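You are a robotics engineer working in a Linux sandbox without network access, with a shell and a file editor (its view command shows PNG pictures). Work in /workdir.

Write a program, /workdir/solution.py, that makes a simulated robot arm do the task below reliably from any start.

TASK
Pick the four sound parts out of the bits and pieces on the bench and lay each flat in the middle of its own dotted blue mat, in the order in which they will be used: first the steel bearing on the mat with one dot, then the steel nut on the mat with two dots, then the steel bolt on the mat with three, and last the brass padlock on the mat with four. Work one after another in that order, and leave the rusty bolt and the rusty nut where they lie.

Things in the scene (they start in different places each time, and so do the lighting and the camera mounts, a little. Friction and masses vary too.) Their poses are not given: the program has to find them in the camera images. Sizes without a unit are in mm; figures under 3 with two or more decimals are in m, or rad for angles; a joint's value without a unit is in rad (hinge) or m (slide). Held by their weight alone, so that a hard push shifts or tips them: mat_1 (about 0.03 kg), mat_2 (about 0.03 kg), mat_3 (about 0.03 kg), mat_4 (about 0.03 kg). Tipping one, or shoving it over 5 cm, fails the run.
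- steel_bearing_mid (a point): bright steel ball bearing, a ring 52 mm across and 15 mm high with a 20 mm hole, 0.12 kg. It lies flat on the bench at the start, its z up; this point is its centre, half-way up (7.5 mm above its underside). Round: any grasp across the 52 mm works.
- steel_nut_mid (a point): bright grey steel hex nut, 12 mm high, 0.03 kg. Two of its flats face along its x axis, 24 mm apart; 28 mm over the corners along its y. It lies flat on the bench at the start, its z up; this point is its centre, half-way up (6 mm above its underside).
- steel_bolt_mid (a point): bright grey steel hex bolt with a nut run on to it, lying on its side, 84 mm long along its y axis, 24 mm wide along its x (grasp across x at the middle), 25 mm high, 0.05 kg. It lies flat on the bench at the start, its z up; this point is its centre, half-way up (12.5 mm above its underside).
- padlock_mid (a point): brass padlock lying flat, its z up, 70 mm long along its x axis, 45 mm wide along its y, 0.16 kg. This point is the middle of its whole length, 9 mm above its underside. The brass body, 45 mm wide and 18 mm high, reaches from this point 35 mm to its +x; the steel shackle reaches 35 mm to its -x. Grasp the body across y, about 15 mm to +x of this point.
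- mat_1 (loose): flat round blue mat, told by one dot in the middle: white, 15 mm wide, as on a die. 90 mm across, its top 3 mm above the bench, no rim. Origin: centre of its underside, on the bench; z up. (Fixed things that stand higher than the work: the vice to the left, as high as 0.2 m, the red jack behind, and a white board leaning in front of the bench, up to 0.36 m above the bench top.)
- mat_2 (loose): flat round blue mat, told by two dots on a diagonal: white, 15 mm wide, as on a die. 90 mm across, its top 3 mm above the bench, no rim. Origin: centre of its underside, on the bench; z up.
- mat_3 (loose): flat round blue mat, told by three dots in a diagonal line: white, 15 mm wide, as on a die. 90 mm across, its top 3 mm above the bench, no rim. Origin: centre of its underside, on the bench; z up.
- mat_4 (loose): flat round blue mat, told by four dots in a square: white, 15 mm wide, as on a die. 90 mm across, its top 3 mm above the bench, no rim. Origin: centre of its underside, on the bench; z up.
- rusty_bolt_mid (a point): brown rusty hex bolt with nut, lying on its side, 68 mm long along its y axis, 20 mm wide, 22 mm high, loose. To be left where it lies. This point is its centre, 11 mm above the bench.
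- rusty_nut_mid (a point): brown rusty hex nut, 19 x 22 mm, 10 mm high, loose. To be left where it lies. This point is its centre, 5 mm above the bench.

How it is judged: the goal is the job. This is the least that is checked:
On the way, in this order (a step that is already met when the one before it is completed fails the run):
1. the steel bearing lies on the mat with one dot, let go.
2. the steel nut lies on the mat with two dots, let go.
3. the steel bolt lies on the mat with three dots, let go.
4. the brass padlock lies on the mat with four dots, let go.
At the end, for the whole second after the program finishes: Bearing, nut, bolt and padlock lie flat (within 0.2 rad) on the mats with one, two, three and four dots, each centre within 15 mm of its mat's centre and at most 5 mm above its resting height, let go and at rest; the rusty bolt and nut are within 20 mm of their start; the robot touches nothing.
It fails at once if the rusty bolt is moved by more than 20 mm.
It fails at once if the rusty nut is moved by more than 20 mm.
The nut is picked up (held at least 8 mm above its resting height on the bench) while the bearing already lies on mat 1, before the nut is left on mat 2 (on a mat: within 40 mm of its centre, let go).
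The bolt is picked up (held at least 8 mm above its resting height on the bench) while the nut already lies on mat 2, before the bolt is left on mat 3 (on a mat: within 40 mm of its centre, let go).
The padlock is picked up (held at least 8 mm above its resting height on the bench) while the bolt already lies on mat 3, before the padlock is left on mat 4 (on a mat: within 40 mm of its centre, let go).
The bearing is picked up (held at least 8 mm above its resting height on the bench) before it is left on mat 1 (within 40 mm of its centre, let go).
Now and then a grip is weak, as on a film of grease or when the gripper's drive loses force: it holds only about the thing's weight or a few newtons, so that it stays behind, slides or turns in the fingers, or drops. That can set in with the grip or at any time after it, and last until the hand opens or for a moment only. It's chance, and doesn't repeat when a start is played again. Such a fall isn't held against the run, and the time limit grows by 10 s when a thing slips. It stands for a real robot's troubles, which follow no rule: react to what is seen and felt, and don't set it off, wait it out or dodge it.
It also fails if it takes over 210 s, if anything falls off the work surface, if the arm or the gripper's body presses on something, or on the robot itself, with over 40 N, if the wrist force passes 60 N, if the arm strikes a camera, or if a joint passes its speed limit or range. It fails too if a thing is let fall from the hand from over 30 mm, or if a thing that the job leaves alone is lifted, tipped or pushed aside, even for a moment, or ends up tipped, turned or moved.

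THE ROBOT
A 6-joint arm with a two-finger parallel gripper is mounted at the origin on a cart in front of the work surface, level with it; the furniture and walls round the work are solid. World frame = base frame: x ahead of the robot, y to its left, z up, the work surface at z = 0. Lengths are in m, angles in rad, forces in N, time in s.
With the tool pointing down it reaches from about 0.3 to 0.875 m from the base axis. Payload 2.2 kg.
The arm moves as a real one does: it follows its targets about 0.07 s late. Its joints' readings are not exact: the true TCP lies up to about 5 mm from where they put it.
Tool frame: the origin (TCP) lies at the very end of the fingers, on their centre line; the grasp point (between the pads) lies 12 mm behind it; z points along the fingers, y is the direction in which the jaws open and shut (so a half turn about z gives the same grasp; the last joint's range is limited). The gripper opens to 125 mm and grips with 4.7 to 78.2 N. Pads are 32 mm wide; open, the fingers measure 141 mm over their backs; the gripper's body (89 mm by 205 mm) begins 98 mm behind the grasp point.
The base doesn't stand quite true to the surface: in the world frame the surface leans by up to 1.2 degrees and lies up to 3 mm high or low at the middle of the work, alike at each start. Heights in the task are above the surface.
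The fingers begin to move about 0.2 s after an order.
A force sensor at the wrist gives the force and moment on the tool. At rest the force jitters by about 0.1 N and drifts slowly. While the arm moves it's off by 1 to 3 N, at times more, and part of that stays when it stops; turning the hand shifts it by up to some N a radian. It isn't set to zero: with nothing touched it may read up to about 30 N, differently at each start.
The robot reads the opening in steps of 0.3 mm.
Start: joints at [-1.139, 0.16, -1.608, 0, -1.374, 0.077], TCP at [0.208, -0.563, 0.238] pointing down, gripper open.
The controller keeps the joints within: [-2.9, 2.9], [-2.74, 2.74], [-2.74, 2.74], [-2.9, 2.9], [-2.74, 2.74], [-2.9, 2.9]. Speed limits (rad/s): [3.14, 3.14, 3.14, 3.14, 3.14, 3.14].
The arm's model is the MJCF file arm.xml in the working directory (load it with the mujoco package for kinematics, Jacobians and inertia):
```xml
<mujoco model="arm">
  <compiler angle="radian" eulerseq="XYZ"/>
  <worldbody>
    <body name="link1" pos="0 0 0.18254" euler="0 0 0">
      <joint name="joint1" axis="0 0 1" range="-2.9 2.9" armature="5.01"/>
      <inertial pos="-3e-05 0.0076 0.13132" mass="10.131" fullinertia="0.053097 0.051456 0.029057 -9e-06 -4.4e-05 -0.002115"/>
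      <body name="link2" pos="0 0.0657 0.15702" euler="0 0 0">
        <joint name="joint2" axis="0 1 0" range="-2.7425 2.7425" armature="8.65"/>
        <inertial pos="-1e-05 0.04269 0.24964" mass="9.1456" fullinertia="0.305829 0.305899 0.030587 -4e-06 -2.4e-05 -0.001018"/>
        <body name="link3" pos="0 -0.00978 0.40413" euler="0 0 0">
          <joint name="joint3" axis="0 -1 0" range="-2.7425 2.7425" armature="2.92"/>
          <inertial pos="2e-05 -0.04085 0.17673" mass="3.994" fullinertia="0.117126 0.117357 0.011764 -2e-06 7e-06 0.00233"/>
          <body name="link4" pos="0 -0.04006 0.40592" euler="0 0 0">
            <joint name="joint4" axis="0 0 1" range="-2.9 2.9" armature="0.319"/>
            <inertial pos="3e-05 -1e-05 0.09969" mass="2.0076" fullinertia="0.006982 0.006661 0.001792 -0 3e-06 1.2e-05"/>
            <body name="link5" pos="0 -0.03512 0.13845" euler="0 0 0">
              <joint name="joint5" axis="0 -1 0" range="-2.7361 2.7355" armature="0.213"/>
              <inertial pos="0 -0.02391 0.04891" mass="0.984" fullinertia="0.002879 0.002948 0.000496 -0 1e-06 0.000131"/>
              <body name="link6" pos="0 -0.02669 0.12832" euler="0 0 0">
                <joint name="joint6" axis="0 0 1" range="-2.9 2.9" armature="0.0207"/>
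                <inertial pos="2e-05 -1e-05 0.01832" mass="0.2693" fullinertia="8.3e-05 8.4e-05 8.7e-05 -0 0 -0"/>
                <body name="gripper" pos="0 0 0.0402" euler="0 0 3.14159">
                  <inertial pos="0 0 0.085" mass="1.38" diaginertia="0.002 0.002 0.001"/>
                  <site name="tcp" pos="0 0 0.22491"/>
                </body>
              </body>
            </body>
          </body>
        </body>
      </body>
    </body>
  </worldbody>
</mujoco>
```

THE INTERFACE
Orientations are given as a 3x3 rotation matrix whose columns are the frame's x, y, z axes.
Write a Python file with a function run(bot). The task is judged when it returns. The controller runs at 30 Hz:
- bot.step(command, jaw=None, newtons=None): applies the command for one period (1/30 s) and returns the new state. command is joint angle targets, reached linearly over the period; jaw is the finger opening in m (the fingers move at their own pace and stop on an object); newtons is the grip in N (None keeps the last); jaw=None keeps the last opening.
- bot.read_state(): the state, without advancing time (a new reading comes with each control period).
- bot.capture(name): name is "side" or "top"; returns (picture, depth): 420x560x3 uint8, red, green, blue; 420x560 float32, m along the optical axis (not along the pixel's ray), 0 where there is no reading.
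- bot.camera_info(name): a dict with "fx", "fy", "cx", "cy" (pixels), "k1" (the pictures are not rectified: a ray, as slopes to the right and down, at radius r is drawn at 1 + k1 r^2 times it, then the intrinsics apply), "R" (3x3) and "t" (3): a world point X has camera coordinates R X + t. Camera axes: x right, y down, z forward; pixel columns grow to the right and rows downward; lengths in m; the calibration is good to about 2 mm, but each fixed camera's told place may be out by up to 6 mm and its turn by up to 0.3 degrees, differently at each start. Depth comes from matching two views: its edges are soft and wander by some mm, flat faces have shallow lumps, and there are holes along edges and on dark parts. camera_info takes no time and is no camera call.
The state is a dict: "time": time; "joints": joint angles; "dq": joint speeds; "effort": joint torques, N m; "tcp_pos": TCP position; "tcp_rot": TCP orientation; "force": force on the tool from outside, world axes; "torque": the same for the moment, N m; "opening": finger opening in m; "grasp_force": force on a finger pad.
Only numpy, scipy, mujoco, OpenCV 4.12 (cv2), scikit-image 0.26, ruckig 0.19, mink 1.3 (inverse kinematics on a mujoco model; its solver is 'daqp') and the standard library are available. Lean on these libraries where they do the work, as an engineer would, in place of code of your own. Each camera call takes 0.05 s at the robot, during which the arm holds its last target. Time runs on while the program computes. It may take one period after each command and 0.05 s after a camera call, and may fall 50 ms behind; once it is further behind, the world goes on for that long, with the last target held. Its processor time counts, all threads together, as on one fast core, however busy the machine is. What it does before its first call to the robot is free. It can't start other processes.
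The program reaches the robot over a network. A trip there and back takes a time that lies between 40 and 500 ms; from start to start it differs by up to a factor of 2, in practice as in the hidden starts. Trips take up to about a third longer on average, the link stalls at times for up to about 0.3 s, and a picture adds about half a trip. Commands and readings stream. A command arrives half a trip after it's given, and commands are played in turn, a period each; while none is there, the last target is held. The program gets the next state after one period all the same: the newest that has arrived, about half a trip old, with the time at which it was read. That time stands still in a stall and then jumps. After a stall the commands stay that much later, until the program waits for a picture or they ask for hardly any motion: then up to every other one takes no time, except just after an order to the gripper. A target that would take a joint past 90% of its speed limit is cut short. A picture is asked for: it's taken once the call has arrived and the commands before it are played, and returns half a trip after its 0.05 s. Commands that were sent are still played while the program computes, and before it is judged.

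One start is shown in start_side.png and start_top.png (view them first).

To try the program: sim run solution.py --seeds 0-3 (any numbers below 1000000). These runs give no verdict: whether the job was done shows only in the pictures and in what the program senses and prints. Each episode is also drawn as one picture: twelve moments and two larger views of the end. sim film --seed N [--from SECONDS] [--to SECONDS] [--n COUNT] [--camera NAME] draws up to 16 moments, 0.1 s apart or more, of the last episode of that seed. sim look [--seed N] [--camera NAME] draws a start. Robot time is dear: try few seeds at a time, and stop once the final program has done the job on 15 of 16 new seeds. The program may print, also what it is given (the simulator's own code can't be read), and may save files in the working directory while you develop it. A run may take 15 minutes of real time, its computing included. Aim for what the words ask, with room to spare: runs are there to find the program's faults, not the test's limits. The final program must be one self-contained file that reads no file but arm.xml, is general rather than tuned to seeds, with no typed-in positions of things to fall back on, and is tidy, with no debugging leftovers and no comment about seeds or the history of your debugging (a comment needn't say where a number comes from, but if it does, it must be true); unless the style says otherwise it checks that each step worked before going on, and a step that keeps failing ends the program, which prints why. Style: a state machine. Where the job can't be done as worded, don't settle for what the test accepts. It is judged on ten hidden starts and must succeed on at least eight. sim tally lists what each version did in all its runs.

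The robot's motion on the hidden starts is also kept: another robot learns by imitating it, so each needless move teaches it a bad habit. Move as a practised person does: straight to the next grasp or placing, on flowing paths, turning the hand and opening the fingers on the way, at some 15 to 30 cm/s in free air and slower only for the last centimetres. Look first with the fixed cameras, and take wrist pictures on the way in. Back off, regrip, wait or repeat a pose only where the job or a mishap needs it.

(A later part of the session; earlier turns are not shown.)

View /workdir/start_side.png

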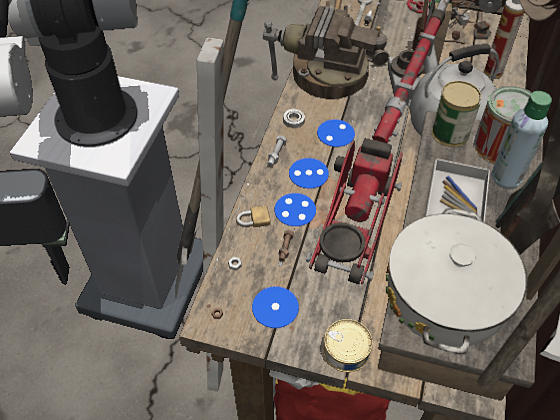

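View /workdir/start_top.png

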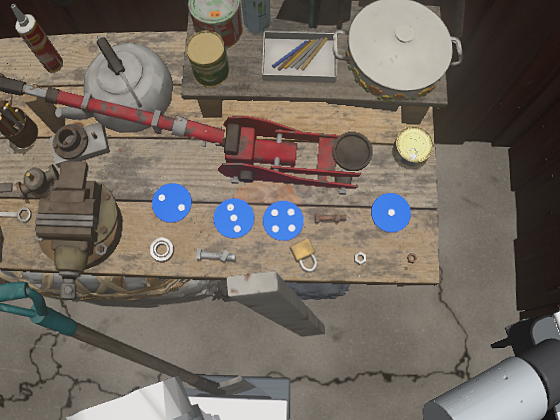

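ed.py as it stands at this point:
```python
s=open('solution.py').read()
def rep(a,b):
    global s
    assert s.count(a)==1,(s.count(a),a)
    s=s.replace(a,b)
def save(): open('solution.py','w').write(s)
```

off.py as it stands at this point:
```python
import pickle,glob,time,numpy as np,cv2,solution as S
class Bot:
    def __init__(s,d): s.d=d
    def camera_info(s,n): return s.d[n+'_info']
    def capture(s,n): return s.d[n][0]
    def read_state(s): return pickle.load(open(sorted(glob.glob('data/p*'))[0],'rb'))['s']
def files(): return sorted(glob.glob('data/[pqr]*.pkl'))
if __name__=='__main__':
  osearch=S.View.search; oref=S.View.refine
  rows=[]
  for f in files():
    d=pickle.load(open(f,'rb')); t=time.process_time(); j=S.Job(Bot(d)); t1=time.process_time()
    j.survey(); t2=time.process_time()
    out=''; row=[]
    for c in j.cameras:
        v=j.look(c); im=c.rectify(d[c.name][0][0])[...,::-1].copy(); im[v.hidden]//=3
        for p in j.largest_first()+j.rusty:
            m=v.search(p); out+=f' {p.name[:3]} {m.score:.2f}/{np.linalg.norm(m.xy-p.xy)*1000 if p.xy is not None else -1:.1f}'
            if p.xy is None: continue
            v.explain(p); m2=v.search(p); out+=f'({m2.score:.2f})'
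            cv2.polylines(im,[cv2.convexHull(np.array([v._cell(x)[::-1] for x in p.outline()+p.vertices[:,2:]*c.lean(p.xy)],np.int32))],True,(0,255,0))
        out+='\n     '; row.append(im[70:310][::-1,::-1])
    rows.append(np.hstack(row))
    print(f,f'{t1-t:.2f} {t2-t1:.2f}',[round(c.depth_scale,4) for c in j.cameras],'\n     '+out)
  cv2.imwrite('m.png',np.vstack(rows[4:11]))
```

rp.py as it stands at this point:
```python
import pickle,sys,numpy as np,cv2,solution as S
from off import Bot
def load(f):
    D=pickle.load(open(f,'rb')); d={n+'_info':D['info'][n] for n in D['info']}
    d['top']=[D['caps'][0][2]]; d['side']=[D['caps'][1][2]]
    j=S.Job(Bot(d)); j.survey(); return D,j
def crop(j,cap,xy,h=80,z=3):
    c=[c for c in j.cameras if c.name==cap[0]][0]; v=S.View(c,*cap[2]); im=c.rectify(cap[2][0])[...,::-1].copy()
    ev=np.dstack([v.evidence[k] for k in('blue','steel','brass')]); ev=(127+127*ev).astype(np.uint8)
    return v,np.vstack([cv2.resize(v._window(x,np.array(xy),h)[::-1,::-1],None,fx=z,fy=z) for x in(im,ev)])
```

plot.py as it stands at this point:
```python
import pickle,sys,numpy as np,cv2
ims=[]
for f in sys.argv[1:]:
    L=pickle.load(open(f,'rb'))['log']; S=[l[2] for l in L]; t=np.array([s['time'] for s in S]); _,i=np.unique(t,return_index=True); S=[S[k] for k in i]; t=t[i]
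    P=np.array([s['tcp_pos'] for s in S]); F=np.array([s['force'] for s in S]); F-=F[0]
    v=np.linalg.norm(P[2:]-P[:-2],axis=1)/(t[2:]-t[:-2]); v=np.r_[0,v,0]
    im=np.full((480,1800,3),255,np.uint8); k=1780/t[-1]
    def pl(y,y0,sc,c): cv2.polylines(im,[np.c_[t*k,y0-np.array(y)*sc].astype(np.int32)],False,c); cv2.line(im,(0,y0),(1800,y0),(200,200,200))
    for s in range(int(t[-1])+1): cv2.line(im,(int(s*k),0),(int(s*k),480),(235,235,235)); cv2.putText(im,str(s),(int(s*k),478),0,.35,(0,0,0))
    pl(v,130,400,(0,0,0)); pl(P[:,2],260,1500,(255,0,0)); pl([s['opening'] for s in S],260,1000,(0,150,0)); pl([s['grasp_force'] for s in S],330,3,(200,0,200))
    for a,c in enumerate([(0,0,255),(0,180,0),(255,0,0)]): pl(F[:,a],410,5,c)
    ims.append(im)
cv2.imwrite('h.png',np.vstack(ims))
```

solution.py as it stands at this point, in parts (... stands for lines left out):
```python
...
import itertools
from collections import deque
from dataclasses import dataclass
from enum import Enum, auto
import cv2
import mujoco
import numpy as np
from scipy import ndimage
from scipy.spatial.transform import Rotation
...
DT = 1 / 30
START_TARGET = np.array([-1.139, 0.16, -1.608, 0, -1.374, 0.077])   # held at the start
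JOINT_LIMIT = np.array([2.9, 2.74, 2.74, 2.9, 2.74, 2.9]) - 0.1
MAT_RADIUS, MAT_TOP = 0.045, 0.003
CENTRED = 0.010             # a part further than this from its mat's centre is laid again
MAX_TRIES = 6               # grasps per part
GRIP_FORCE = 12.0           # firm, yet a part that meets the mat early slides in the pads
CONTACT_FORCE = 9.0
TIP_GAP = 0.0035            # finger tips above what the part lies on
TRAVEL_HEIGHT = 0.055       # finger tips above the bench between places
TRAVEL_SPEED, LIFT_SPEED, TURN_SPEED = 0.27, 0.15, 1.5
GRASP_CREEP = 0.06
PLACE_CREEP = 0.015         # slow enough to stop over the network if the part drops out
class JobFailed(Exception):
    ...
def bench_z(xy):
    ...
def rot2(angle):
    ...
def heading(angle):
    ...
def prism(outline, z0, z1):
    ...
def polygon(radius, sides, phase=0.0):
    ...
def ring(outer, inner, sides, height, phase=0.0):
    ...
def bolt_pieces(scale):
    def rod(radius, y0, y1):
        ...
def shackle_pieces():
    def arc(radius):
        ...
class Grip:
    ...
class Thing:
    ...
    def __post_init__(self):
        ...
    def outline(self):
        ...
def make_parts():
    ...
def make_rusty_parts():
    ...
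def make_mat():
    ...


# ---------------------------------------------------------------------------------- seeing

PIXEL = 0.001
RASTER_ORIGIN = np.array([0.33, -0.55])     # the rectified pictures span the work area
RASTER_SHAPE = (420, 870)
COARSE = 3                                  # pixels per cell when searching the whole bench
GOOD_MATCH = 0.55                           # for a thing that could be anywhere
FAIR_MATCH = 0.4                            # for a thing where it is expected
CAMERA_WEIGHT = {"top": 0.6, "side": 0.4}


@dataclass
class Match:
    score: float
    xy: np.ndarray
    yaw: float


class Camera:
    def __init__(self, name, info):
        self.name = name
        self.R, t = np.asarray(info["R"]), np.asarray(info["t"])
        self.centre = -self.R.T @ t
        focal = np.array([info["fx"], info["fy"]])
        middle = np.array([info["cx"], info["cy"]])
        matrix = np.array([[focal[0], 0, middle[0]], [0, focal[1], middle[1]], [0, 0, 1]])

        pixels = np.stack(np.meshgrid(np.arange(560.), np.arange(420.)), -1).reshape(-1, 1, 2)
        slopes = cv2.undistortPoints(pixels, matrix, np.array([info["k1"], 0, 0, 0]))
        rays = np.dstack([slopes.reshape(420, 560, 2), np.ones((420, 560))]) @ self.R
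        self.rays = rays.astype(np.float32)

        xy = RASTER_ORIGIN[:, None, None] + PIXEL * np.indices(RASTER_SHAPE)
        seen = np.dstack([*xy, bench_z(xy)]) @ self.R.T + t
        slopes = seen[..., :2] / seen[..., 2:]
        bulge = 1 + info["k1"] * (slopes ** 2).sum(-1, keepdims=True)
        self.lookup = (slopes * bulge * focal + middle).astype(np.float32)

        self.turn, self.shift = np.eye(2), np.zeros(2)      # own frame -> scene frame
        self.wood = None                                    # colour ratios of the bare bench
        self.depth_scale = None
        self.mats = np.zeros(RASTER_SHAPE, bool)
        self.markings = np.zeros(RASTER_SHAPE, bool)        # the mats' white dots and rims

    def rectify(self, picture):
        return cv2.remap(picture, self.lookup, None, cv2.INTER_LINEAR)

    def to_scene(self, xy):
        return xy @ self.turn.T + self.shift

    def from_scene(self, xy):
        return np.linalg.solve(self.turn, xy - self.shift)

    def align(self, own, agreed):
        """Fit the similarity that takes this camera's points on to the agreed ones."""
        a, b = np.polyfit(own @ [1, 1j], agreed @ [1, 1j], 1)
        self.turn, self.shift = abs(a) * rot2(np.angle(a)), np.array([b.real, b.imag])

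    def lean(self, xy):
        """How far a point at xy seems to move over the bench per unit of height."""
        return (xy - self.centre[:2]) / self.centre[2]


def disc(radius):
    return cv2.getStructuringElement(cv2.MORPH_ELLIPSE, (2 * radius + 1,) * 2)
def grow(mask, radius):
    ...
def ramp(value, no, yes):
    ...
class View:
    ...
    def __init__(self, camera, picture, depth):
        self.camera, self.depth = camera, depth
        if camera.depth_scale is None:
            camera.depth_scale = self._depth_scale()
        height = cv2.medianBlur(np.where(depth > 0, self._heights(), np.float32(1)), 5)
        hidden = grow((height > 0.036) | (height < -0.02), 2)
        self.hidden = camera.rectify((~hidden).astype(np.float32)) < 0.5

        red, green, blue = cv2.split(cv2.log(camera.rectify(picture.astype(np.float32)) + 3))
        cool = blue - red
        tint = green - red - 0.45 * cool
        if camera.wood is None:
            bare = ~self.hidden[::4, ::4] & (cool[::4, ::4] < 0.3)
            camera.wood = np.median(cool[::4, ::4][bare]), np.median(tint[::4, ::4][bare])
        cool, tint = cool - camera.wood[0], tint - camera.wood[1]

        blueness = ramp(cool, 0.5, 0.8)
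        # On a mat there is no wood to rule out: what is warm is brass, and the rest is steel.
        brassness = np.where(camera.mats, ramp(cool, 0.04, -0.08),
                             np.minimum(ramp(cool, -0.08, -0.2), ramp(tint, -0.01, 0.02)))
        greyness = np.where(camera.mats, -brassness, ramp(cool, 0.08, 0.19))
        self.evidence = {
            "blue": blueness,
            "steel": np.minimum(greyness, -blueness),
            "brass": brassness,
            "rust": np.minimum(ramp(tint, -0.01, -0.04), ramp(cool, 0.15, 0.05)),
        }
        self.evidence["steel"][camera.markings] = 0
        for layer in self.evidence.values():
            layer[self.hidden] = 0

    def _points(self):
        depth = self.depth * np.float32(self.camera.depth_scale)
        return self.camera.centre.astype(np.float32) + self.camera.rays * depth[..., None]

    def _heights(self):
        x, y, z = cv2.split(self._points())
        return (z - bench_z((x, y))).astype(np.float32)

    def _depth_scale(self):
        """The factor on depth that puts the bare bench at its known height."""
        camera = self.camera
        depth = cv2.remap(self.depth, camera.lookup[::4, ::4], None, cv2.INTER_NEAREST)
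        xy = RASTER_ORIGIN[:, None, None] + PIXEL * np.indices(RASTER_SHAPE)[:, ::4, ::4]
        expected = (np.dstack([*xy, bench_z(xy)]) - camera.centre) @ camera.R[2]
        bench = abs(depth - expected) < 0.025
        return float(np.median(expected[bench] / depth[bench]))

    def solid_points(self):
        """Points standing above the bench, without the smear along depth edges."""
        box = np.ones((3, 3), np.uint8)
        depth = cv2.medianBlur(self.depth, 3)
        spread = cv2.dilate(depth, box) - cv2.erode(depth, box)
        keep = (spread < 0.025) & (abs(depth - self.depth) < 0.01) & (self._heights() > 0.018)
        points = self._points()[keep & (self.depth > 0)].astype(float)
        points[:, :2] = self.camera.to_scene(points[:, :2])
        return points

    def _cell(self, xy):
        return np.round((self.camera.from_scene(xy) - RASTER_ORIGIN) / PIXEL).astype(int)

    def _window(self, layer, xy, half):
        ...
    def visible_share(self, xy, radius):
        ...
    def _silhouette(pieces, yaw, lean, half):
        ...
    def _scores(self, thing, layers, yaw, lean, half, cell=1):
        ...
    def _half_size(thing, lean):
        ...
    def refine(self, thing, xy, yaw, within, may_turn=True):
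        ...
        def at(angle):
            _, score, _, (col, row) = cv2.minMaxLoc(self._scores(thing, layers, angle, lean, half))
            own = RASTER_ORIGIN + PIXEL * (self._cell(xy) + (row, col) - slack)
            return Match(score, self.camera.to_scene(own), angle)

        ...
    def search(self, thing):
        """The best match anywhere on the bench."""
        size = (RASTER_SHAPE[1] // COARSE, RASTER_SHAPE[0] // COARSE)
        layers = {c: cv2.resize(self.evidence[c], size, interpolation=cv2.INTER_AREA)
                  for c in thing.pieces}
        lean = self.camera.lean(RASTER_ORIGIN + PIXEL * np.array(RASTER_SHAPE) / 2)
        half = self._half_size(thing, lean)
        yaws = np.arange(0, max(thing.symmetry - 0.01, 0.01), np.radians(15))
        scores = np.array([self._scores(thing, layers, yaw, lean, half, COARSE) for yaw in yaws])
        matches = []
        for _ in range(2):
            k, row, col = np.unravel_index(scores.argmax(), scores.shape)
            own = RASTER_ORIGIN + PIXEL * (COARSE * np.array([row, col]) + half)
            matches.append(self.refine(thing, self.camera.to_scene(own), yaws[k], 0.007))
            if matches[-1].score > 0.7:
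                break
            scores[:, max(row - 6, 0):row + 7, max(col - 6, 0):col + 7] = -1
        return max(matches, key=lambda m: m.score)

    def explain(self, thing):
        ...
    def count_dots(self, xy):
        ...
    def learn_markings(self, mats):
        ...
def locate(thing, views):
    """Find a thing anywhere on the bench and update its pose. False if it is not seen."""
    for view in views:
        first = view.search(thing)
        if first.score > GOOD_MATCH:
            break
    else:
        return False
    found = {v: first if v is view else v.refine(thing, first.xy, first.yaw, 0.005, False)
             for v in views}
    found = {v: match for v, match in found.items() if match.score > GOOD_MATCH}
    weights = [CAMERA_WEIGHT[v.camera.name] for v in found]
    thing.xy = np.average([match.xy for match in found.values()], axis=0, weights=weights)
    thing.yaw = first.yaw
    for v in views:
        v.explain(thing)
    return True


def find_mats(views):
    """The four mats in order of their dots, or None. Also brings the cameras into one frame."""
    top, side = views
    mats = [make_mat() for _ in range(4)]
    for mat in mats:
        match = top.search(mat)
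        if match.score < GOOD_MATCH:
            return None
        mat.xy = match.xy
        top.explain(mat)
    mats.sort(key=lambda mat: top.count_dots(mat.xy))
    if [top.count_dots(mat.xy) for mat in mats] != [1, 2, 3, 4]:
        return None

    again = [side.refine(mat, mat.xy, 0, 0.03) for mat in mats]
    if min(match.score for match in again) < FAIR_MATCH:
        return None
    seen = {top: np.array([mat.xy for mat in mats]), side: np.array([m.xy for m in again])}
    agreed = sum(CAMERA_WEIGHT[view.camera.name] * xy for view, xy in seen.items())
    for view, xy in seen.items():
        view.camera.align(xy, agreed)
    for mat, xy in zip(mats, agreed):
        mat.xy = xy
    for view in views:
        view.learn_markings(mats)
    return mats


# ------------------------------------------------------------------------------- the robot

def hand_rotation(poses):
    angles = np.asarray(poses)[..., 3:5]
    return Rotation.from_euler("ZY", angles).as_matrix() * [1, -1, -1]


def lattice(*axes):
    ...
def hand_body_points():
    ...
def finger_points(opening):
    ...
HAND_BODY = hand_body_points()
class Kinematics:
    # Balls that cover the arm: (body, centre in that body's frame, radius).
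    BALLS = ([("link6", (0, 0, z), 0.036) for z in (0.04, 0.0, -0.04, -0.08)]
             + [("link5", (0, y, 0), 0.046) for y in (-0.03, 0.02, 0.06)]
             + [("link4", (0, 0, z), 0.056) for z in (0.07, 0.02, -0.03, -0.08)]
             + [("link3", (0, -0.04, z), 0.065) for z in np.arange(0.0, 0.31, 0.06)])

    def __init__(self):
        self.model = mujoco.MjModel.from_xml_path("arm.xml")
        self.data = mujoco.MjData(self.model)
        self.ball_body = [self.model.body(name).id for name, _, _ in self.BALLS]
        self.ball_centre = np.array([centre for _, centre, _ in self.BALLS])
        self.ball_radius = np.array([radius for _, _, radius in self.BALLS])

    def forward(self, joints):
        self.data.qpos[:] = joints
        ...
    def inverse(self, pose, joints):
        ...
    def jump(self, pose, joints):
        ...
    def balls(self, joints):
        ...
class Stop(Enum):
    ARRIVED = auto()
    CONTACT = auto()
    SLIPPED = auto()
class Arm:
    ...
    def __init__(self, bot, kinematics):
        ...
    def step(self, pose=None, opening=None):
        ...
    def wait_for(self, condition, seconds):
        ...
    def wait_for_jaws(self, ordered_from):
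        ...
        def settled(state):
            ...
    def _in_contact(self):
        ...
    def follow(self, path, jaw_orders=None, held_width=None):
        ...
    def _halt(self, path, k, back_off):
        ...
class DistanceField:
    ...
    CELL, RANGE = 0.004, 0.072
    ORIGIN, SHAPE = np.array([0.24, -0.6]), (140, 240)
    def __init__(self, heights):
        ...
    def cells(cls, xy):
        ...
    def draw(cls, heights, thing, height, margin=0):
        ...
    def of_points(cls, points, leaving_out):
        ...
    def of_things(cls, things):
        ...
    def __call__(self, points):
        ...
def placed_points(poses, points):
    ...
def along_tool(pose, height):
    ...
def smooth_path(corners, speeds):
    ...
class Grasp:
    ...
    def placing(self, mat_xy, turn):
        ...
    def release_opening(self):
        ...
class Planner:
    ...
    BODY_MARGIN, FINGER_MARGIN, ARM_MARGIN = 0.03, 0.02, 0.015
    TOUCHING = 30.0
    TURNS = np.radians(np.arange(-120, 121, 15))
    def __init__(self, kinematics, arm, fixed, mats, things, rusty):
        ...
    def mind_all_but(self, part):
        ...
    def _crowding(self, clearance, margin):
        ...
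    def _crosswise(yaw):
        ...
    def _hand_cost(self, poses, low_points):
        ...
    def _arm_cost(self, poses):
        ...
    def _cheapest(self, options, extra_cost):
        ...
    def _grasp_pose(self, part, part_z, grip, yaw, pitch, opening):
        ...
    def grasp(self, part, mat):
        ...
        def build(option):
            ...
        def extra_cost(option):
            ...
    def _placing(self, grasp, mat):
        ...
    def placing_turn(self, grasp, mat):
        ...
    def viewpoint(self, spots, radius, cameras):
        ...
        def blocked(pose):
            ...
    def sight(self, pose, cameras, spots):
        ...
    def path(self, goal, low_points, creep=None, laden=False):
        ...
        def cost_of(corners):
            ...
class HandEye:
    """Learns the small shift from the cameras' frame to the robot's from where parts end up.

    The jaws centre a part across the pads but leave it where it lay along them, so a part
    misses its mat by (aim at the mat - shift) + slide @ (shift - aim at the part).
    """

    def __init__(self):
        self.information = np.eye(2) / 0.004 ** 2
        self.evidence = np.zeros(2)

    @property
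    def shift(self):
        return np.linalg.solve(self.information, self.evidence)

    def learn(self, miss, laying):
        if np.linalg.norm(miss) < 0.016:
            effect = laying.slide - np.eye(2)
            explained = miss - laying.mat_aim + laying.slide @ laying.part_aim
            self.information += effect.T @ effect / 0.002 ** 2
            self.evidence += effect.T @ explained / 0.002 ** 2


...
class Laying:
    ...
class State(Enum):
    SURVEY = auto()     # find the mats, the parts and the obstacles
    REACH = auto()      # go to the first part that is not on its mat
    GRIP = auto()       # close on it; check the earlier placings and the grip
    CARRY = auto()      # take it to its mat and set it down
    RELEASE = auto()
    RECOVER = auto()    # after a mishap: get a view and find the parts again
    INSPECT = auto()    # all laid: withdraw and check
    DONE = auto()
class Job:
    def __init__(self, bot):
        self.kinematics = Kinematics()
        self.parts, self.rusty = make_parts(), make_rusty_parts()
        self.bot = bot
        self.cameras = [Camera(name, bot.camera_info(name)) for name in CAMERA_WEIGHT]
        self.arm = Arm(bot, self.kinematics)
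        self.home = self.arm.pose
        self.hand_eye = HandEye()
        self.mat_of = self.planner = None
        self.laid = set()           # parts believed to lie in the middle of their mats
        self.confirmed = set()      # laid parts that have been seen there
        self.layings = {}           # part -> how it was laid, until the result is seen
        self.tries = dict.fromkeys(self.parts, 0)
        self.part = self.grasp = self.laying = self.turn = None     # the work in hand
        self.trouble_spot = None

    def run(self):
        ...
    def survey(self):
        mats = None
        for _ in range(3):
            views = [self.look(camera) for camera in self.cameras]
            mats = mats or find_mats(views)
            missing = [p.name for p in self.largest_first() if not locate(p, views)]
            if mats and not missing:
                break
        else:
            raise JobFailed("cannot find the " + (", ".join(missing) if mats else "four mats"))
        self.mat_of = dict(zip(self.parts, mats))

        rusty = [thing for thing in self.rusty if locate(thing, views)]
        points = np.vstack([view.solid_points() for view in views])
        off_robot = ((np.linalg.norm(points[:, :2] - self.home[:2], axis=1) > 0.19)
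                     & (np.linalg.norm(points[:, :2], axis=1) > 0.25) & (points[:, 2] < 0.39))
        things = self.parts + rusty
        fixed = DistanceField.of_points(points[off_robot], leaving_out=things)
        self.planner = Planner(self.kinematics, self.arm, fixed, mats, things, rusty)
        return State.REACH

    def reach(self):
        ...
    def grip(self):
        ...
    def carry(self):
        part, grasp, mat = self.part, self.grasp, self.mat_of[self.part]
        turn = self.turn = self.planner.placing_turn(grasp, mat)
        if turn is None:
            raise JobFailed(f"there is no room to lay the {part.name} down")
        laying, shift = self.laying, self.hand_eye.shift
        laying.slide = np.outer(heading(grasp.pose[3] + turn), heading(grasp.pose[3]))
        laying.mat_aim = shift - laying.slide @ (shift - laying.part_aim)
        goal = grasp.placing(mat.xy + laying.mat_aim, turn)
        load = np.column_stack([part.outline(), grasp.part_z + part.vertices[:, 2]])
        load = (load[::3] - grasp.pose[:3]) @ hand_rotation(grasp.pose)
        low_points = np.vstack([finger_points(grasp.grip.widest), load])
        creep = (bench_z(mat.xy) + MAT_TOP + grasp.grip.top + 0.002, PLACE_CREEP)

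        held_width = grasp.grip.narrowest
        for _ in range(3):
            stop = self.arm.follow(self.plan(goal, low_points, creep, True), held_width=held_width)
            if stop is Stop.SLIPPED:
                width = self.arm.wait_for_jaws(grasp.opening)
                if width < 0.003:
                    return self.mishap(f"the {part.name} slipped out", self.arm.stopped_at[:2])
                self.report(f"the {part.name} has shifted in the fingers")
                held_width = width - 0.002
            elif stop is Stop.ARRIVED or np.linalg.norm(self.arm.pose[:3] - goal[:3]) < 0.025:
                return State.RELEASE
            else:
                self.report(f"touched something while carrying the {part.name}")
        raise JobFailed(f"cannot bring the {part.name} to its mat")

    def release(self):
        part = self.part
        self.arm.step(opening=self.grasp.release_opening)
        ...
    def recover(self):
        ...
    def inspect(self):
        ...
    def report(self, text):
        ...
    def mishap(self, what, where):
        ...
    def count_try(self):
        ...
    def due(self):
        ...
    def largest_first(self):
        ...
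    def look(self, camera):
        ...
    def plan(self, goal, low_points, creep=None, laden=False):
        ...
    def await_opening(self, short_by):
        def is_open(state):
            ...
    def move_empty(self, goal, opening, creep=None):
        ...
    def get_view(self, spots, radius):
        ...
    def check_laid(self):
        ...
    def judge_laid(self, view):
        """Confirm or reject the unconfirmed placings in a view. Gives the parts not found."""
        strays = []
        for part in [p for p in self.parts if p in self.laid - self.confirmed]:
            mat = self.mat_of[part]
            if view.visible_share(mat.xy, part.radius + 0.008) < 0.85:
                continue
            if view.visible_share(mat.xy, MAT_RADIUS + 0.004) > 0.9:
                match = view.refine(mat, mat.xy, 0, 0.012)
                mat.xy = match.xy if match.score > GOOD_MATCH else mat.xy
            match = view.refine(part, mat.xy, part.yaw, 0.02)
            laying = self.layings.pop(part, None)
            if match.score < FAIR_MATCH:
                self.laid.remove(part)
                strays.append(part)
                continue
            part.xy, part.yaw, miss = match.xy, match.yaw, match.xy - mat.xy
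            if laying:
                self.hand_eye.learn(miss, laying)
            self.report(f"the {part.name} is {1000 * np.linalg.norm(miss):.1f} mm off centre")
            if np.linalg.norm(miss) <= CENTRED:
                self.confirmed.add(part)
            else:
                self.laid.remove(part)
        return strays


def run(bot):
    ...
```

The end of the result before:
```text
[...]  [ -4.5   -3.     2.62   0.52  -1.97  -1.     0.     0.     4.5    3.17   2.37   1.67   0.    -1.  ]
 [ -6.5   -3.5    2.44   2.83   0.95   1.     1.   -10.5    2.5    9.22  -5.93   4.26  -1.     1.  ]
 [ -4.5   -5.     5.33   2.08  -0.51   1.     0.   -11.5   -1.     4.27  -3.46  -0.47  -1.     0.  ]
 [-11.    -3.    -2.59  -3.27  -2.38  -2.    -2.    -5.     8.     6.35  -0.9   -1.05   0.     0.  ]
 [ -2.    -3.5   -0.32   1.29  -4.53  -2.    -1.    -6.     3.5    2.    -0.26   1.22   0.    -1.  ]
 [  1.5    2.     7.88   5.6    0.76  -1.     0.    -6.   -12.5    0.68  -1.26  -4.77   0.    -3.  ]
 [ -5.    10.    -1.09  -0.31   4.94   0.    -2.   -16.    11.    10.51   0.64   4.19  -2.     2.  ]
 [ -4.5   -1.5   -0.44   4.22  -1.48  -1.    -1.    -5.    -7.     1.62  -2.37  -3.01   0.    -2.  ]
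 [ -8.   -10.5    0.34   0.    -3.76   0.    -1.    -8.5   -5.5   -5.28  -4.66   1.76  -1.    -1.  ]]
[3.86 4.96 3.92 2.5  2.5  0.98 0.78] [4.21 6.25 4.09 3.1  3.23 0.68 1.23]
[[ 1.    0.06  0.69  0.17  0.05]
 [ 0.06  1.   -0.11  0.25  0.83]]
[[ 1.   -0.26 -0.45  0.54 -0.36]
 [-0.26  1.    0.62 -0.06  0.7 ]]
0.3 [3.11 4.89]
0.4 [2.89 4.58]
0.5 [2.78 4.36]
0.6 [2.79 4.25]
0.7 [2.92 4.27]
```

```bash
cd /workdir; cat > cal2.py <<'E'
exec(open('cal.py').read().split('ref={}')[0])
T,Sd=pickle.load(open('cal.pkl','rb'))
def motion(C,X):  # 3x7
    r=X-C; return np.c_[np.eye(3),np.cross(np.eye(3),r).T,r]
def slide(C,X):
    M=motion(C,X); r=X-C; return M[:2]-np.outer(r[:2]/r[2],M[2])
data=[]
for s in sets:
    o=[]
    for n in('top','side'):
        c=S.Camera(n,s[n][0]); v=S.View(c,*s[n][1]); sc=c.depth_scale; c.depth_scale=1
        h=cv2.remap(v._heights(),c.lookup,None,cv2.INTER_NEAREST); ok=~S.grow(v.hidden|(v.evidence['blue']>0),8); cells=[]
        for i in range(0,420,60):
            for k in range(0,840,60):
                m=ok[i:i+60,k:k+60]
                if m.mean()>.3: cells.append((.33+(i+30)*.001,-.55+(k+30)*.001,np.median(h[i:i+60,k:k+60][m])))
        o.append((c.centre,np.array(cells)))
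    data.append(o)
print([len(c[1]) for c in data[0]], data[0][0][1].round(4)[:,2])
X=np.array([.52,-.15,0])
for ss,sn,st,sr in[(.002,.002,.003,.0025),(.001,.002,.003,.0025),(.0003,.002,.003,.0025),(.004,.002,.003,.0025),(.001,.0013,.003,.0025),(.001,.003,.003,.0025),(.001,.002,.002,.0025),(.001,.002,.003,.0018)]:
    E=[]
    for o,t,sd in zip(data,T,Sd):
        A=[np.diag(1/np.array([st]*3+[sr]*3+[ss]+[st]*3+[sr]*3+[ss]))]; b=[np.zeros(14)]
        for k,(C,cells) in enumerate(o):
            cells=cells[abs(cells[:,2]-np.median(cells[:,2]))<.007]
            a=np.zeros((len(cells),14)); a[:,7*k:7*k+7]=[motion(C,np.array([*c[:2],0]))[2] for c in cells]; A.append(a/sn); b.append(cells[:,2]/sn)
        for sg in(-1,1):
            Xk=X+[0,sg*.155,0]; A.append(np.c_[slide(o[0][0],Xk),-slide(o[1][0],Xk)]/.001); b.append((t[:2]-sd[:2]+sg*.5*(t[5:]-sd[5:])))
        p=np.linalg.lstsq(np.vstack(A),np.concatenate(b),rcond=None)[0]
        E.append(t[:2]-1e3*slide(o[0][0],X)@p[:7])
    E=np.array(E); print(ss,sn,st,sr,E.std(0).round(2),abs(E-E.mean(0)).max(0).round(1),(E.mean(0)-(.6*T+.4*Sd)[:,:2].mean(0)).round(1))
E
python cal2.py
```

```text
17
[53, 46] [0.0091 0.0107 0.01   0.0098 0.0079 0.0077 0.0113 0.0148 0.0087 0.0081
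 0.0099 0.0093 0.0112 0.0117 0.0111 0.0103 0.0106 0.011  0.0104 0.0156
 0.0102 0.0104 0.0098 0.0096 0.0117 0.0137 0.0094 0.0102 0.0097 0.0085
 0.0083 0.0093 0.0111 0.0085 0.0075 0.0084 0.0104 0.0073 0.0093 0.0097
 0.0093 0.0113 0.0094 0.01   0.0091 0.0093 0.011  0.016  0.0067 0.0091
 0.0109 0.0108 0.0121]
0.002 0.002 0.003 0.0025 [2.4  2.32] [5.5 3.7] [1.6 0.4]
0.001 0.002 0.003 0.0025 [2.28 2.39] [5.5 4. ] [1.5 0.2]
0.0003 0.002 0.003 0.0025 [2.22 2.45] [5.4 4.4] [1.4 0.1]
0.004 0.002 0.003 0.0025 [2.53 2.32] [5.6 4.7] [1.6 0.7]
0.001 0.0013 0.003 0.0025 [2.65 2.33] [6.2 4.1] [2.5 0.3]
0.001 0.003 0.003 0.0025 [2.13 2.51] [4.9 4.2] [ 0.7 -0. ]
0.001 0.002 0.002 0.0025 [2.19 2.4 ] [5.3 4. ] [1.4 0.2]
0.001 0.002 0.003 0.0018 [2.28 2.5 ] [5.2 4.1] [0.9 0.1]
```

```bash
cd /workdir; cp solution.py sol_old.py; python - <<'E'
from ed import *
import ed
def between(a,b,new):
    i=ed.s.index(a); k=ed.s.index(b,i); ed.s=ed.s[:i]+new+ed.s[k:]
rep('CAMERA_WEIGHT = {"top": 0.6, "side": 0.4}\n','')
rep('for name in CAMERA_WEIGHT]','for name in ("top", "side")]')
between("class Camera:","    def lean(self",'''class Camera:
    def __init__(self, name, info):
        self.name, self.k1 = name, info["k1"]
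        self.focal = np.array([info["fx"], info["fy"]])
        self.middle = np.array([info["cx"], info["cy"]])
        matrix = np.array([[info["fx"], 0, info["cx"]], [0, info["fy"], info["cy"]], [0, 0, 1]])
        pixels = np.stack(np.meshgrid(np.arange(560.), np.arange(420.)), -1).reshape(-1, 1, 2)
        slopes = cv2.undistortPoints(pixels, matrix, np.array([self.k1, 0, 0, 0]))
        self.slopes = np.dstack([slopes.reshape(420, 560, 2), np.ones((420, 560))])
        rotation = np.asarray(info["R"])
        self._mount(rotation, -rotation.T @ info["t"], 1.0)

        self.wood = None                                    # colour ratios of the bare bench
        self.mats = np.zeros(RASTER_SHAPE, bool)
        self.markings = np.zeros(RASTER_SHAPE, bool)        # the mats' white dots and rims

    def _mount(self, rotation, centre, depth_scale):
        self.rotation, self.centre, self.depth_scale = rotation, centre, depth_scale
        self.rays = (self.slopes @ rotation * depth_scale).astype(np.float32)
        seen = RASTER_POINTS @ rotation.T - rotation @ centre
        slopes = (seen[..., :2] / seen[..., 2:]).astype(np.float32)
        bulge = 1 + self.k1 * (slopes[..., :1] ** 2 + slopes[..., 1:] ** 2)
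        self.lookup = (slopes * bulge * self.focal + self.middle).astype(np.float32)

    def error_effect(self, xy):
        """How a depth point on the bench moves with errors in (place, turn, depth scale)."""
        ray = np.append(xy, bench_z(xy)) - self.centre
        return np.column_stack([np.eye(3), np.cross(np.eye(3), ray).T, ray])

    def rectified_error_effect(self, xy):
        effect = self.error_effect(xy)
        return effect[:2] + np.outer(self.lean(xy), effect[2])

    def correct(self, error):
        self._mount(self.rotation @ Rotation.from_rotvec(error[3:6]).as_matrix(),
                    self.centre - error[:3], self.depth_scale - error[6])

    def rectify(self, picture):
        return cv2.remap(picture, self.lookup, None, cv2.INTER_LINEAR)

''')
rep('''COARSE = 3 ''','''RASTER_XY = RASTER_ORIGIN[:, None, None] + PIXEL * np.indices(RASTER_SHAPE)
RASTER_POINTS = np.dstack([*RASTER_XY, bench_z(RASTER_XY)])
COARSE = 3 ''')
rep('''        self.camera, self.depth = camera, depth
        if camera.depth_scale is None:
            camera.depth_scale = self._depth_scale()
''','''        self.camera, self.picture, self.depth = camera, picture, depth
''')
rep('''        depth = self.depth * np.float32(self.camera.depth_scale)
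        return self.camera.centre.astype(np.float32) + self.camera.rays * depth[..., None]
''','''        return self.camera.centre.astype(np.float32) + self.camera.rays * self.depth[..., None]
''')
between("    def _depth_scale(self):","    def solid_points",'''    def bench_heights(self):
        """(xy, height that depth gives it) for patches of bare bench."""
        heights = cv2.remap(self._heights(), self.camera.lookup, None, cv2.INTER_NEAREST)
        bare = ~grow(self.hidden | (self.evidence["blue"] > 0), 8)
        size, patches = 60, []
        for row, col in itertools.product(*(range(0, n - size + 1, size) for n in RASTER_SHAPE)):
            patch = np.s_[row:row + size, col:col + size]
            if bare[patch].mean() > 0.3:
                patches.append((RASTER_XY[:, row + size // 2, col + size // 2],
                                np.median(heights[patch][bare[patch]])))
        usual = np.median([height for _, height in patches])
        return [(xy, height) for xy, height in patches if abs(height - usual) < 0.007]

''')
rep('''        points = self._points()[keep & (self.depth > 0)].astype(float)
        points[:, :2] = self.camera.to_scene(points[:, :2])
        return points

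    def _cell(self, xy):
        return np.round((self.camera.from_scene(xy) - RASTER_ORIGIN) / PIXEL).astype(int)
''','''        return self._points()[keep & (self.depth > 0)]

    @staticmethod
    def _cell(xy):
        return np.round((xy - RASTER_ORIGIN) / PIXEL).astype(int)
''')
rep('''            own = RASTER_ORIGIN + PIXEL * (self._cell(xy) + (row, col) - slack)
            return Match(score, self.camera.to_scene(own), angle)
''','''            cell = self._cell(xy) + (row, col) - slack
            return Match(score, RASTER_ORIGIN + PIXEL * cell, angle)
''')
rep('''            own = RASTER_ORIGIN + PIXEL * (COARSE * np.array([row, col]) + half)
            matches.append(self.refine(thing, self.camera.to_scene(own), yaws[k], 0.007))
''','''            xy = RASTER_ORIGIN + PIXEL * (COARSE * np.array([row, col]) + half)
            matches.append(self.refine(thing, xy, yaws[k], 0.007))
''')
between("    found = {v: first if v is view","    thing.yaw = first.yaw",'''    matches = [first if v is view else v.refine(thing, first.xy, first.yaw, 0.005, may_turn=False)
               for v in views]
    thing.xy = np.mean([match.xy for match in matches if match.score > GOOD_MATCH], axis=0)
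''')
between("def find_mats(views):","# ------------------------------------------------------------------------------- the robot",'''def calibrate(views, marks):
    """Correct both cameras, so that they agree on some marks and on the bench's known height.

    `marks` holds, for each view, where it shows them. Gives the marks' corrected places.
    """
    spread = np.tile([0.003] * 3 + [0.0025] * 3 + [0.0015], 2)      # of the errors expected
    rows, values = [np.diag(1 / spread)], [np.zeros(14)]
    for k, view in enumerate(views):
        for xy, height in view.bench_heights():
            rows.append(np.kron(np.eye(2)[k], view.camera.error_effect(xy)[2]) / 0.0025)
            values.append(height / 0.0025)
    effects = [[view.camera.rectified_error_effect(xy) for view in views] for xy in marks[0]]
    for (first, second), gap in zip(effects, marks[0] - marks[1]):
        rows.append(np.hstack([first, -second]) / 0.001)
        values.append(gap / 0.001)
    errors = np.linalg.lstsq(np.vstack(rows), np.hstack(values), rcond=None)[0].reshape(2, 7)
    for view, error in zip(views, errors):
        view.camera.correct(error)
    return np.mean(marks - np.einsum("mvij,vj->vmi", effects, errors), axis=0)


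def find_mats(views):
    """The four mats in order of their dots, or None. Calibrates the cameras on them."""
    top, side = views
    mats = [make_mat() for _ in range(4)]
    for mat in mats:
        match = top.search(mat)
        if match.score < GOOD_MATCH:
            return None
        mat.xy = match.xy
        top.explain(mat)
    mats.sort(key=lambda mat: top.count_dots(mat.xy))
    again = [side.refine(mat, mat.xy, 0, 0.035) for mat in mats]
    if ([top.count_dots(mat.xy) for mat in mats] != [1, 2, 3, 4]
            or min(match.score for match in again) < FAIR_MATCH):
        return None
    marks = np.array([[mat.xy for mat in mats], [match.xy for match in again]])
    for mat, xy in zip(mats, calibrate(views, marks)):
        mat.xy = xy
    return mats


''')
between("        mats = None\n","        self.mat_of = dict(zip",'''        for _ in range(3):
            views = [self.look(camera) for camera in self.cameras]
            mats = find_mats(views)
            if mats:
                break
        else:
            raise JobFailed("cannot find the four mats")
        views = [View(view.camera, view.picture, view.depth) for view in views]
        for view in views:
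            view.learn_markings(mats)
        for attempt in range(3):
            views = [self.look(camera) for camera in self.cameras] if attempt else views
            missing = [part.name for part in self.largest_first() if not locate(part, views)]
            if not missing:
                break
        else:
            raise JobFailed("cannot find the " + ", ".join(missing))
''')
save()
E
OMP_NUM_THREADS=1 python off.py | cut -c1-140 | head -32
python - <<'E'
from rp import *
import sol_old
fin={'old/26799_1788':(-3.1,-0.3),'old/26825_1790':(-4.6,8.5),'logs/27269_2003':(1.8,2.3),'logs/27255_2004':(-1.5,3),'logs/27257_2007':(-.3,8),'logs/27259_2008':(-4.4,3),'logs/27321_2041':(-7.5,4.4),'logs/27325_2044':(-.8,-10)}
E=[]
for f,sh in fin.items():
    D,j=load(f+'.pkl'); k=sol_old.Job(j.bot); k.survey()
    d=np.mean([j.mat_of[a].xy-k.mat_of[b].xy for a,b in zip(j.parts,k.parts)],0)*1e3; E.append(sh-d); print(sh,E[-1].round(1))
print(np.mean(E,0),np.std(E,0),np.std(list(fin.values()),0))
E
```

```text
data/p0_933.pkl 0.74 1.18 [np.float64(1.0028), np.float64(0.999)] 
      bol 0.87/0.5(0.33) pad 0.77/0.7(0.19) bea 0.83/1.1(0.16) nut 0.84/0.5(0.34) rus 0.79/1.1(0.33) rus 0.71/0.0(0.32)
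      bol 0.85/0.5(0.36) pad 0.67/0.7(0.23) bea 0.80/1.1(0.24) nut 0.88/0.5(0.30) rus 0.76/1.1(0.33) rus 0.76/0.0(0.33)
     
data/p1_928.pkl 0.10 0.88 [np.float64(0.9995), np.float64(1.0014)] 
      bol 0.86/0.5(0.29) pad 0.85/0.0(0.18) bea 0.83/0.0(0.28) nut 0.83/0.5(0.39) rus 0.82/0.5(0.33) rus 0.66/0.5(0.35)
      bol 0.87/0.5(0.31) pad 0.78/1.4(0.22) bea 0.79/0.0(0.20) nut 0.77/0.5(0.32) rus 0.82/0.5(0.33) rus 0.75/0.5(0.31)
     
data/p2_929.pkl 0.09 0.77 [np.float64(1.001), np.float64(0.9998)] 
      bol 0.86/0.7(0.27) pad 0.84/0.5(0.18) bea 0.81/0.5(0.31) nut 0.77/0.0(0.35) rus 0.80/0.5(0.38) rus 0.70/0.0(0.39)
      bol 0.88/1.6(0.30) pad 0.77/0.5(0.20) bea 0.78/0.5(0.22) nut 0.78/1.4(0.26) rus 0.82/0.5(0.32) rus 0.71/0.0(0.34)
     
data/p3_931.pkl 0.09 0.73 [np.float64(1.0026), np.float64(1.0001)] 
      bol 0.87/0.0(0.27) pad 0.79/0.0(0.17) bea 0.80/0.0(0.30) nut 0.77/0.0(0.34) rus 0.78/1.1(0.40) rus 0.74/0.7(0.33)
      bol 0.86/0.0(0.32) pad 0.72/0.0(0.21) bea 0.78/0.0(0.20) nut 0.79/0.0(0.29) rus 0.82/1.1(0.33) rus 0.79/0.7(0.31)
     
data/q1334.pkl 0.09 0.76 [np.float64(0.9996), np.float64(1.0013)] 
      bol 0.88/1.0(0.29) pad 0.85/0.0(0.18) bea 0.82/0.5(0.28) nut 0.82/0.5(0.38) rus 0.81/0.5(0.33) rus 0.66/0.7(0.35)
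      bol 0.87/1.0(0.32) pad 0.78/1.0(0.22) bea 0.79/0.5(0.20) nut 0.76/0.5(0.30) rus 0.81/0.5(0.32) rus 0.74/0.7(0.33)
     
data/q1335.pkl 0.09 0.72 [np.float64(1.0026), np.float64(1.0001)] 
      bol 0.88/0.5(0.28) pad 0.80/0.5(0.18) bea 0.80/0.5(0.30) nut 0.77/0.5(0.35) rus 0.78/1.0(0.41) rus 0.74/0.5(0.33)
      bol 0.86/0.5(0.31) pad 0.71/1.1(0.21) bea 0.78/0.5(0.20) nut 0.78/0.5(0.31) rus 0.82/1.0(0.33) rus 0.78/0.5(0.33)
     
data/q1369.pkl 0.11 0.72 [np.float64(1.0007), np.float64(1.0015)] 
      bol 0.85/1.0(0.28) pad 0.76/0.5(0.17) bea 0.76/0.0(0.32) nut 0.83/0.0(0.40) rus 0.78/1.0(0.37) rus 0.77/0.5(0.32)
      bol 0.85/1.0(0.33) pad 0.69/0.5(0.22) bea 0.70/0.0(0.21) nut 0.81/0.0(0.28) rus 0.80/1.0(0.30) rus 0.77/0.5(0.28)
     
data/r1440.pkl 0.09 0.85 [np.float64(1.0006), np.float64(1.0002)] 
      bol 0.85/1.0(0.28) pad 0.84/0.5(0.29) bea 0.79/0.7(0.34) nut 0.73/0.7(0.38) rus 0.75/0.5(0.39) rus 0.74/0.7(0.34)
      bol 0.88/1.0(0.36) pad 0.78/0.5(0.22) bea 0.80/0.7(0.24) nut 0.83/0.7(0.31) rus 0.77/0.5(0.32) rus 0.76/0.7(0.27)
     
(-3.1, -0.3) [-2.6  1. ]
(-4.6, 8.5) [-6.7  4. ]
(1.8, 2.3) [1.2 0.3]
(-1.5, 3) [-2.5  3.5]
(-0.3, 8) [-1.9  3.7]
(-4.4, 3) [-5.5  2.1]
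(-7.5, 4.4) [-5.8  3.4]
(-0.8, -10) [-3.7 -2.3]
[-3.41929504  1.96359394] [2.41124159 2.04573801] [2.75181758 5.41224018]
```

```bash
cd /workdir; python - <<'E'
from ed import *
rep('''    def __init__(self):
        self.information = np.eye(2) / 0.004 ** 2
        self.evidence = np.zeros(2)
''','''    USUAL_SHIFT = np.array([-0.003, 0.002])     # the mean found in trials with this arm

    def __init__(self):
        self.information = np.eye(2) / 0.003 ** 2
        self.evidence = self.information @ self.USUAL_SHIFT
''')
rep('''        if np.linalg.norm(miss) < 0.016:
''','''        if np.linalg.norm(miss) < 0.016:        # a larger miss comes from a slip
''')
rep("effect.T @ effect / 0.002 ** 2","effect.T @ effect / 0.0025 ** 2")
rep("explained / 0.002 ** 2","explained / 0.0025 ** 2")
save()
E
python mkdev.py; mv logs/* old/; sim run dev.py --seeds 104-109 | grep -v 'off centre' | cut -c1-150; python plot.py $(ls logs/* | head -4)
```

```text
seed 104: ran (29.37 s, 1.05 s of it while the program computed)
  peaks (forces smoothed over 0.04 s; joint_speed as a share of its limit): {'wrist_N': 8.19, 'joint_speed': 0.35}
  printed:
       4.8 bearing at [ 0.456 -0.305] yaw 0 hand [-15.   0.] c0.0 width 0.0513 F 12.0 shift [-3.  2.]
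       7.8 s  laid the bearing
          judge bearing side score 0.82 vis 1.00 miss [1.2 3.6]
       11.1 nut at [0.462 0.131] yaw 25 hand [55.  0.] c0.0 width 0.0236 F 12.0 shift [-3.6 -0.2]
      13.9 s  laid the nut
       16.8 bolt at [ 0.544 -0.242] yaw 2 hand [2. 0.] c2.5 width 0.0835 F 12.0 shift [-3.6 -0.2]
      19.6 s  laid the bolt
          judge nut side score 0.75 vis 1.00 miss [-3.4  1.7]
          judge bolt side score 0.76 vis 1.00 miss [-0.5 -0.6]
       22.9 padlock at [ 0.466 -0.183] yaw -2 hand [-2.  0.] c0.0 width 0.0451 F 12.0 shift [-2.1 -1. ]
      26.1 s  laid the padlock
          judge padlock side score 0.64 vis 0.91 miss [ 1.2 -0.1]
      27.6 s  all four parts lie on their mats
    logs/27584_2197.pkl
seed 105: ran (35.62 s, 1.18 s of it while the program computed)
  peaks (forces smoothed over 0.04 s; joint_speed as a share of its limit): {'wrist_N': 20.33, 'joint_speed': 0.35}
  printed:
       7.1 bearing at [0.468 0.132] yaw 0 hand [45.  0.] c0.0 width 0.0513 F 12.0 shift [-3.  2.]
      10.1 s  laid the bearing
          judge bearing top score 0.78 vis 1.00 miss [-0.6 -2. ]
       14.2 nut at [ 0.464 -0.418] yaw 15 hand [-15.   0.] c0.0 width 0.0239 F 12.0 shift [-2.9  2.7]
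      17.5 s  laid the nut
       21.2 bolt at [ 0.551 -0.251] yaw 15 hand [15.  0.] c2.5 width 0.0835 F 12.0 shift [-2.9  2.7]
      24.0 s  laid the bolt
          judge nut top score 0.66 vis 1.00 miss [6.4 1.8]
          judge bolt side score 0.77 vis 1.00 miss [-2.5 -0.7]
       28.0 padlock at [ 0.465 -0.304] yaw 2 hand [2. 0.] c0.0 width 0.0451 F 11.9 shift [-4.2  1.7]
      31.7 s  laid the padlock
          judge padlock side score 0.62 vis 0.85 miss [3.9 1.2]
      33.4 s  all four parts lie on their mats
    logs/27607_2200.pkl
seed 106: ran (32.42 s, 0.9 s of it while the program computed)
  peaks (forces smoothed over 0.04 s; joint_speed as a share of its limit): {'wrist_N': 7.58, 'joint_speed': 0.52}
  printed:
       4.7 bearing at [ 0.466 -0.307] yaw 0 hand [-15.   0.] c0.0 width 0.0513 F 12.0 shift [-3.  2.]
       7.7 s  laid the bearing
          judge bearing side score 0.87 vis 1.00 miss [ 0.2 -0.4]
       10.7 nut at [ 0.469 -0.005] yaw 7 hand [37.  0.] c0.0 width 0.0236 F 12.0 shift [-2.9  2.2]
      12.9 s  laid the nut
          judge nut side score 0.75 vis 1.00 miss [-2.5 -0.4]
       16.6 bolt at [ 0.449 -0.423] yaw 330 hand [60.  0.] c0.0 width 0.0233 F 12.0 shift [-2.4  1.8]
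      21.0 s  laid the bolt
          judge bolt side score 0.72 vis 0.90 miss [4.7 1.1]
       25.1 padlock at [0.469 0.118] yaw 330 hand [150.  -8.] c0.0 width 0.0448 F 12.0 shift [-4.2  2.3]
      29.0 s  laid the padlock
          judge padlock side score 0.68 vis 1.00 miss [-1.6 -3.4]
      30.5 s  all four parts lie on their mats
    logs/27602_2196.pkl
seed 107: ran (31.71 s, 0.88 s of it while the program computed)
  peaks (forces smoothed over 0.04 s; joint_speed as a share of its limit): {'wrist_N': 17.21, 'joint_speed': 0.48}
  printed:
       5.5 bearing at [ 0.54  -0.245] yaw 0 hand [0. 0.] c0.0 width 0.0513 F 12.0 shift [-3.  2.]
       7.9 s  laid the bearing
          judge bearing side score 0.82 vis 1.00 miss [-2.5 -1.6]
       12.0 nut at [ 0.461 -0.006] yaw 53 hand [23.  0.] c0.0 width 0.0239 F 12.0 shift [-3.   2.9]
      14.3 s  laid the nut
          judge nut side score 0.78 vis 1.00 miss [-2.5  0.7]
       18.2 bolt at [ 0.454 -0.416] yaw 341 hand [71.  0.] c0.0 width 0.0233 F 12.0 shift [-2.7  2.4]
      21.9 s  laid the bolt
          judge bolt side score 0.66 vis 0.99 miss [ 3.5 -0.6]
       25.3 padlock at [0.464 0.124] yaw 34 hand [34. -8.] c0.0 width 0.0451 F 11.9 shift [-4.4  2.9]
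      28.0 s  laid the padlock
          judge padlock side score 0.63 vis 0.93 miss [-0.9 -1. ]
      29.6 s  all four parts lie on their mats
    logs/27587_2201.pkl
seed 108: ran (31.47 s, 0.69 s of it while the program computed)
  peaks (forces smoothed over 0.04 s; joint_speed as a share of its limit): {'wrist_N': 20.7, 'joint_speed': 0.39}
  printed:
       4.6 bearing at [ 0.456 -0.42 ] yaw 0 hand [0. 0.] c0.0 width 0.0513 F 12.0 shift [-3.  2.]
       7.7 s  laid the bearing
          judge bearing side score 0.87 vis 1.00 miss [ 1.5 -1.3]
       11.1 nut at [ 0.466 -0.31 ] yaw 19 hand [-11.   0.] c0.0 width 0.0239 F 12.0 shift [-3.   2.8]
      14.5 s  laid the nut
          judge nut side score 0.85 vis 0.96 miss [-0.   1.1]
       17.9 bolt at [ 0.462 -0.006] yaw 4 hand [4. 0.] c2.5 width 0.0835 F 12.0 shift [-2.9  2.4]
      21.7 s  laid the bolt
          judge bolt side score 0.74 vis 1.00 miss [-0.5 -2.6]
       24.9 padlock at [ 0.55  -0.248] yaw 339 hand [-21.   0.] c0.0 width 0.0448 F 12.0 shift [-3.1  3. ]
      27.8 s  laid the padlock
          judge padlock side score 0.65 vis 1.00 miss [1.  2.7]
      29.4 s  all four parts lie on their mats
    logs/27666_2237.pkl
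seed 109: ran (29.07 s, 0.62 s of it while the program computed)
  peaks (forces smoothed over 0.04 s; joint_speed as a share of its limit): {'wrist_N': 12.58, 'joint_speed': 0.27}
  printed:
       5.8 bearing at [0.461 0.13 ] yaw 0 hand [45.  0.] c0.0 width 0.0513 F 12.0 shift [-3.  2.]
       8.3 s  laid the bearing
          judge bearing side score 0.77 vis 0.94 miss [-1.4  3. ]
       11.3 nut at [ 0.462 -0.003] yaw -1 hand [29.  0.] c0.0 width 0.0236 F 12.0 shift [-2.6  0.2]
      13.5 s  laid the nut
       16.4 bolt at [ 0.546 -0.242] yaw 2 hand [2. 0.] c2.5 width 0.0835 F 12.0 shift [-2.6  0.2]
      19.2 s  laid the bolt
          judge nut side score 0.78 vis 1.00 miss [-0.4 -1.4]
          judge bolt side score 0.77 vis 1.00 miss [-0.5 -1.6]
       22.1 padlock at [ 0.458 -0.424] yaw 19 hand [19.  0.] c0.0 width 0.0451 F 11.9 shift [-2.8  0.8]
      25.7 s  laid the padlock
          judge padlock side score 0.67 vis 0.99 miss [3.3 0.5]
      27.1 s  all four parts lie on their mats
    logs/27666_2242.pkl
seed 104 drawn, picture: /workdir/pics/film_33_104.png
seed 105 drawn, picture: /workdir/pics/film_33_105.png
seed 106 drawn, picture: /workdir/pics/film_33_106.png
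seed 107 drawn, picture: /workdir/pics/film_33_107.png
seed 108 drawn, picture: /workdir/pics/film_33_108.png
seed 109 drawn, picture: /workdir/pics/film_33_109.png
6 run
```

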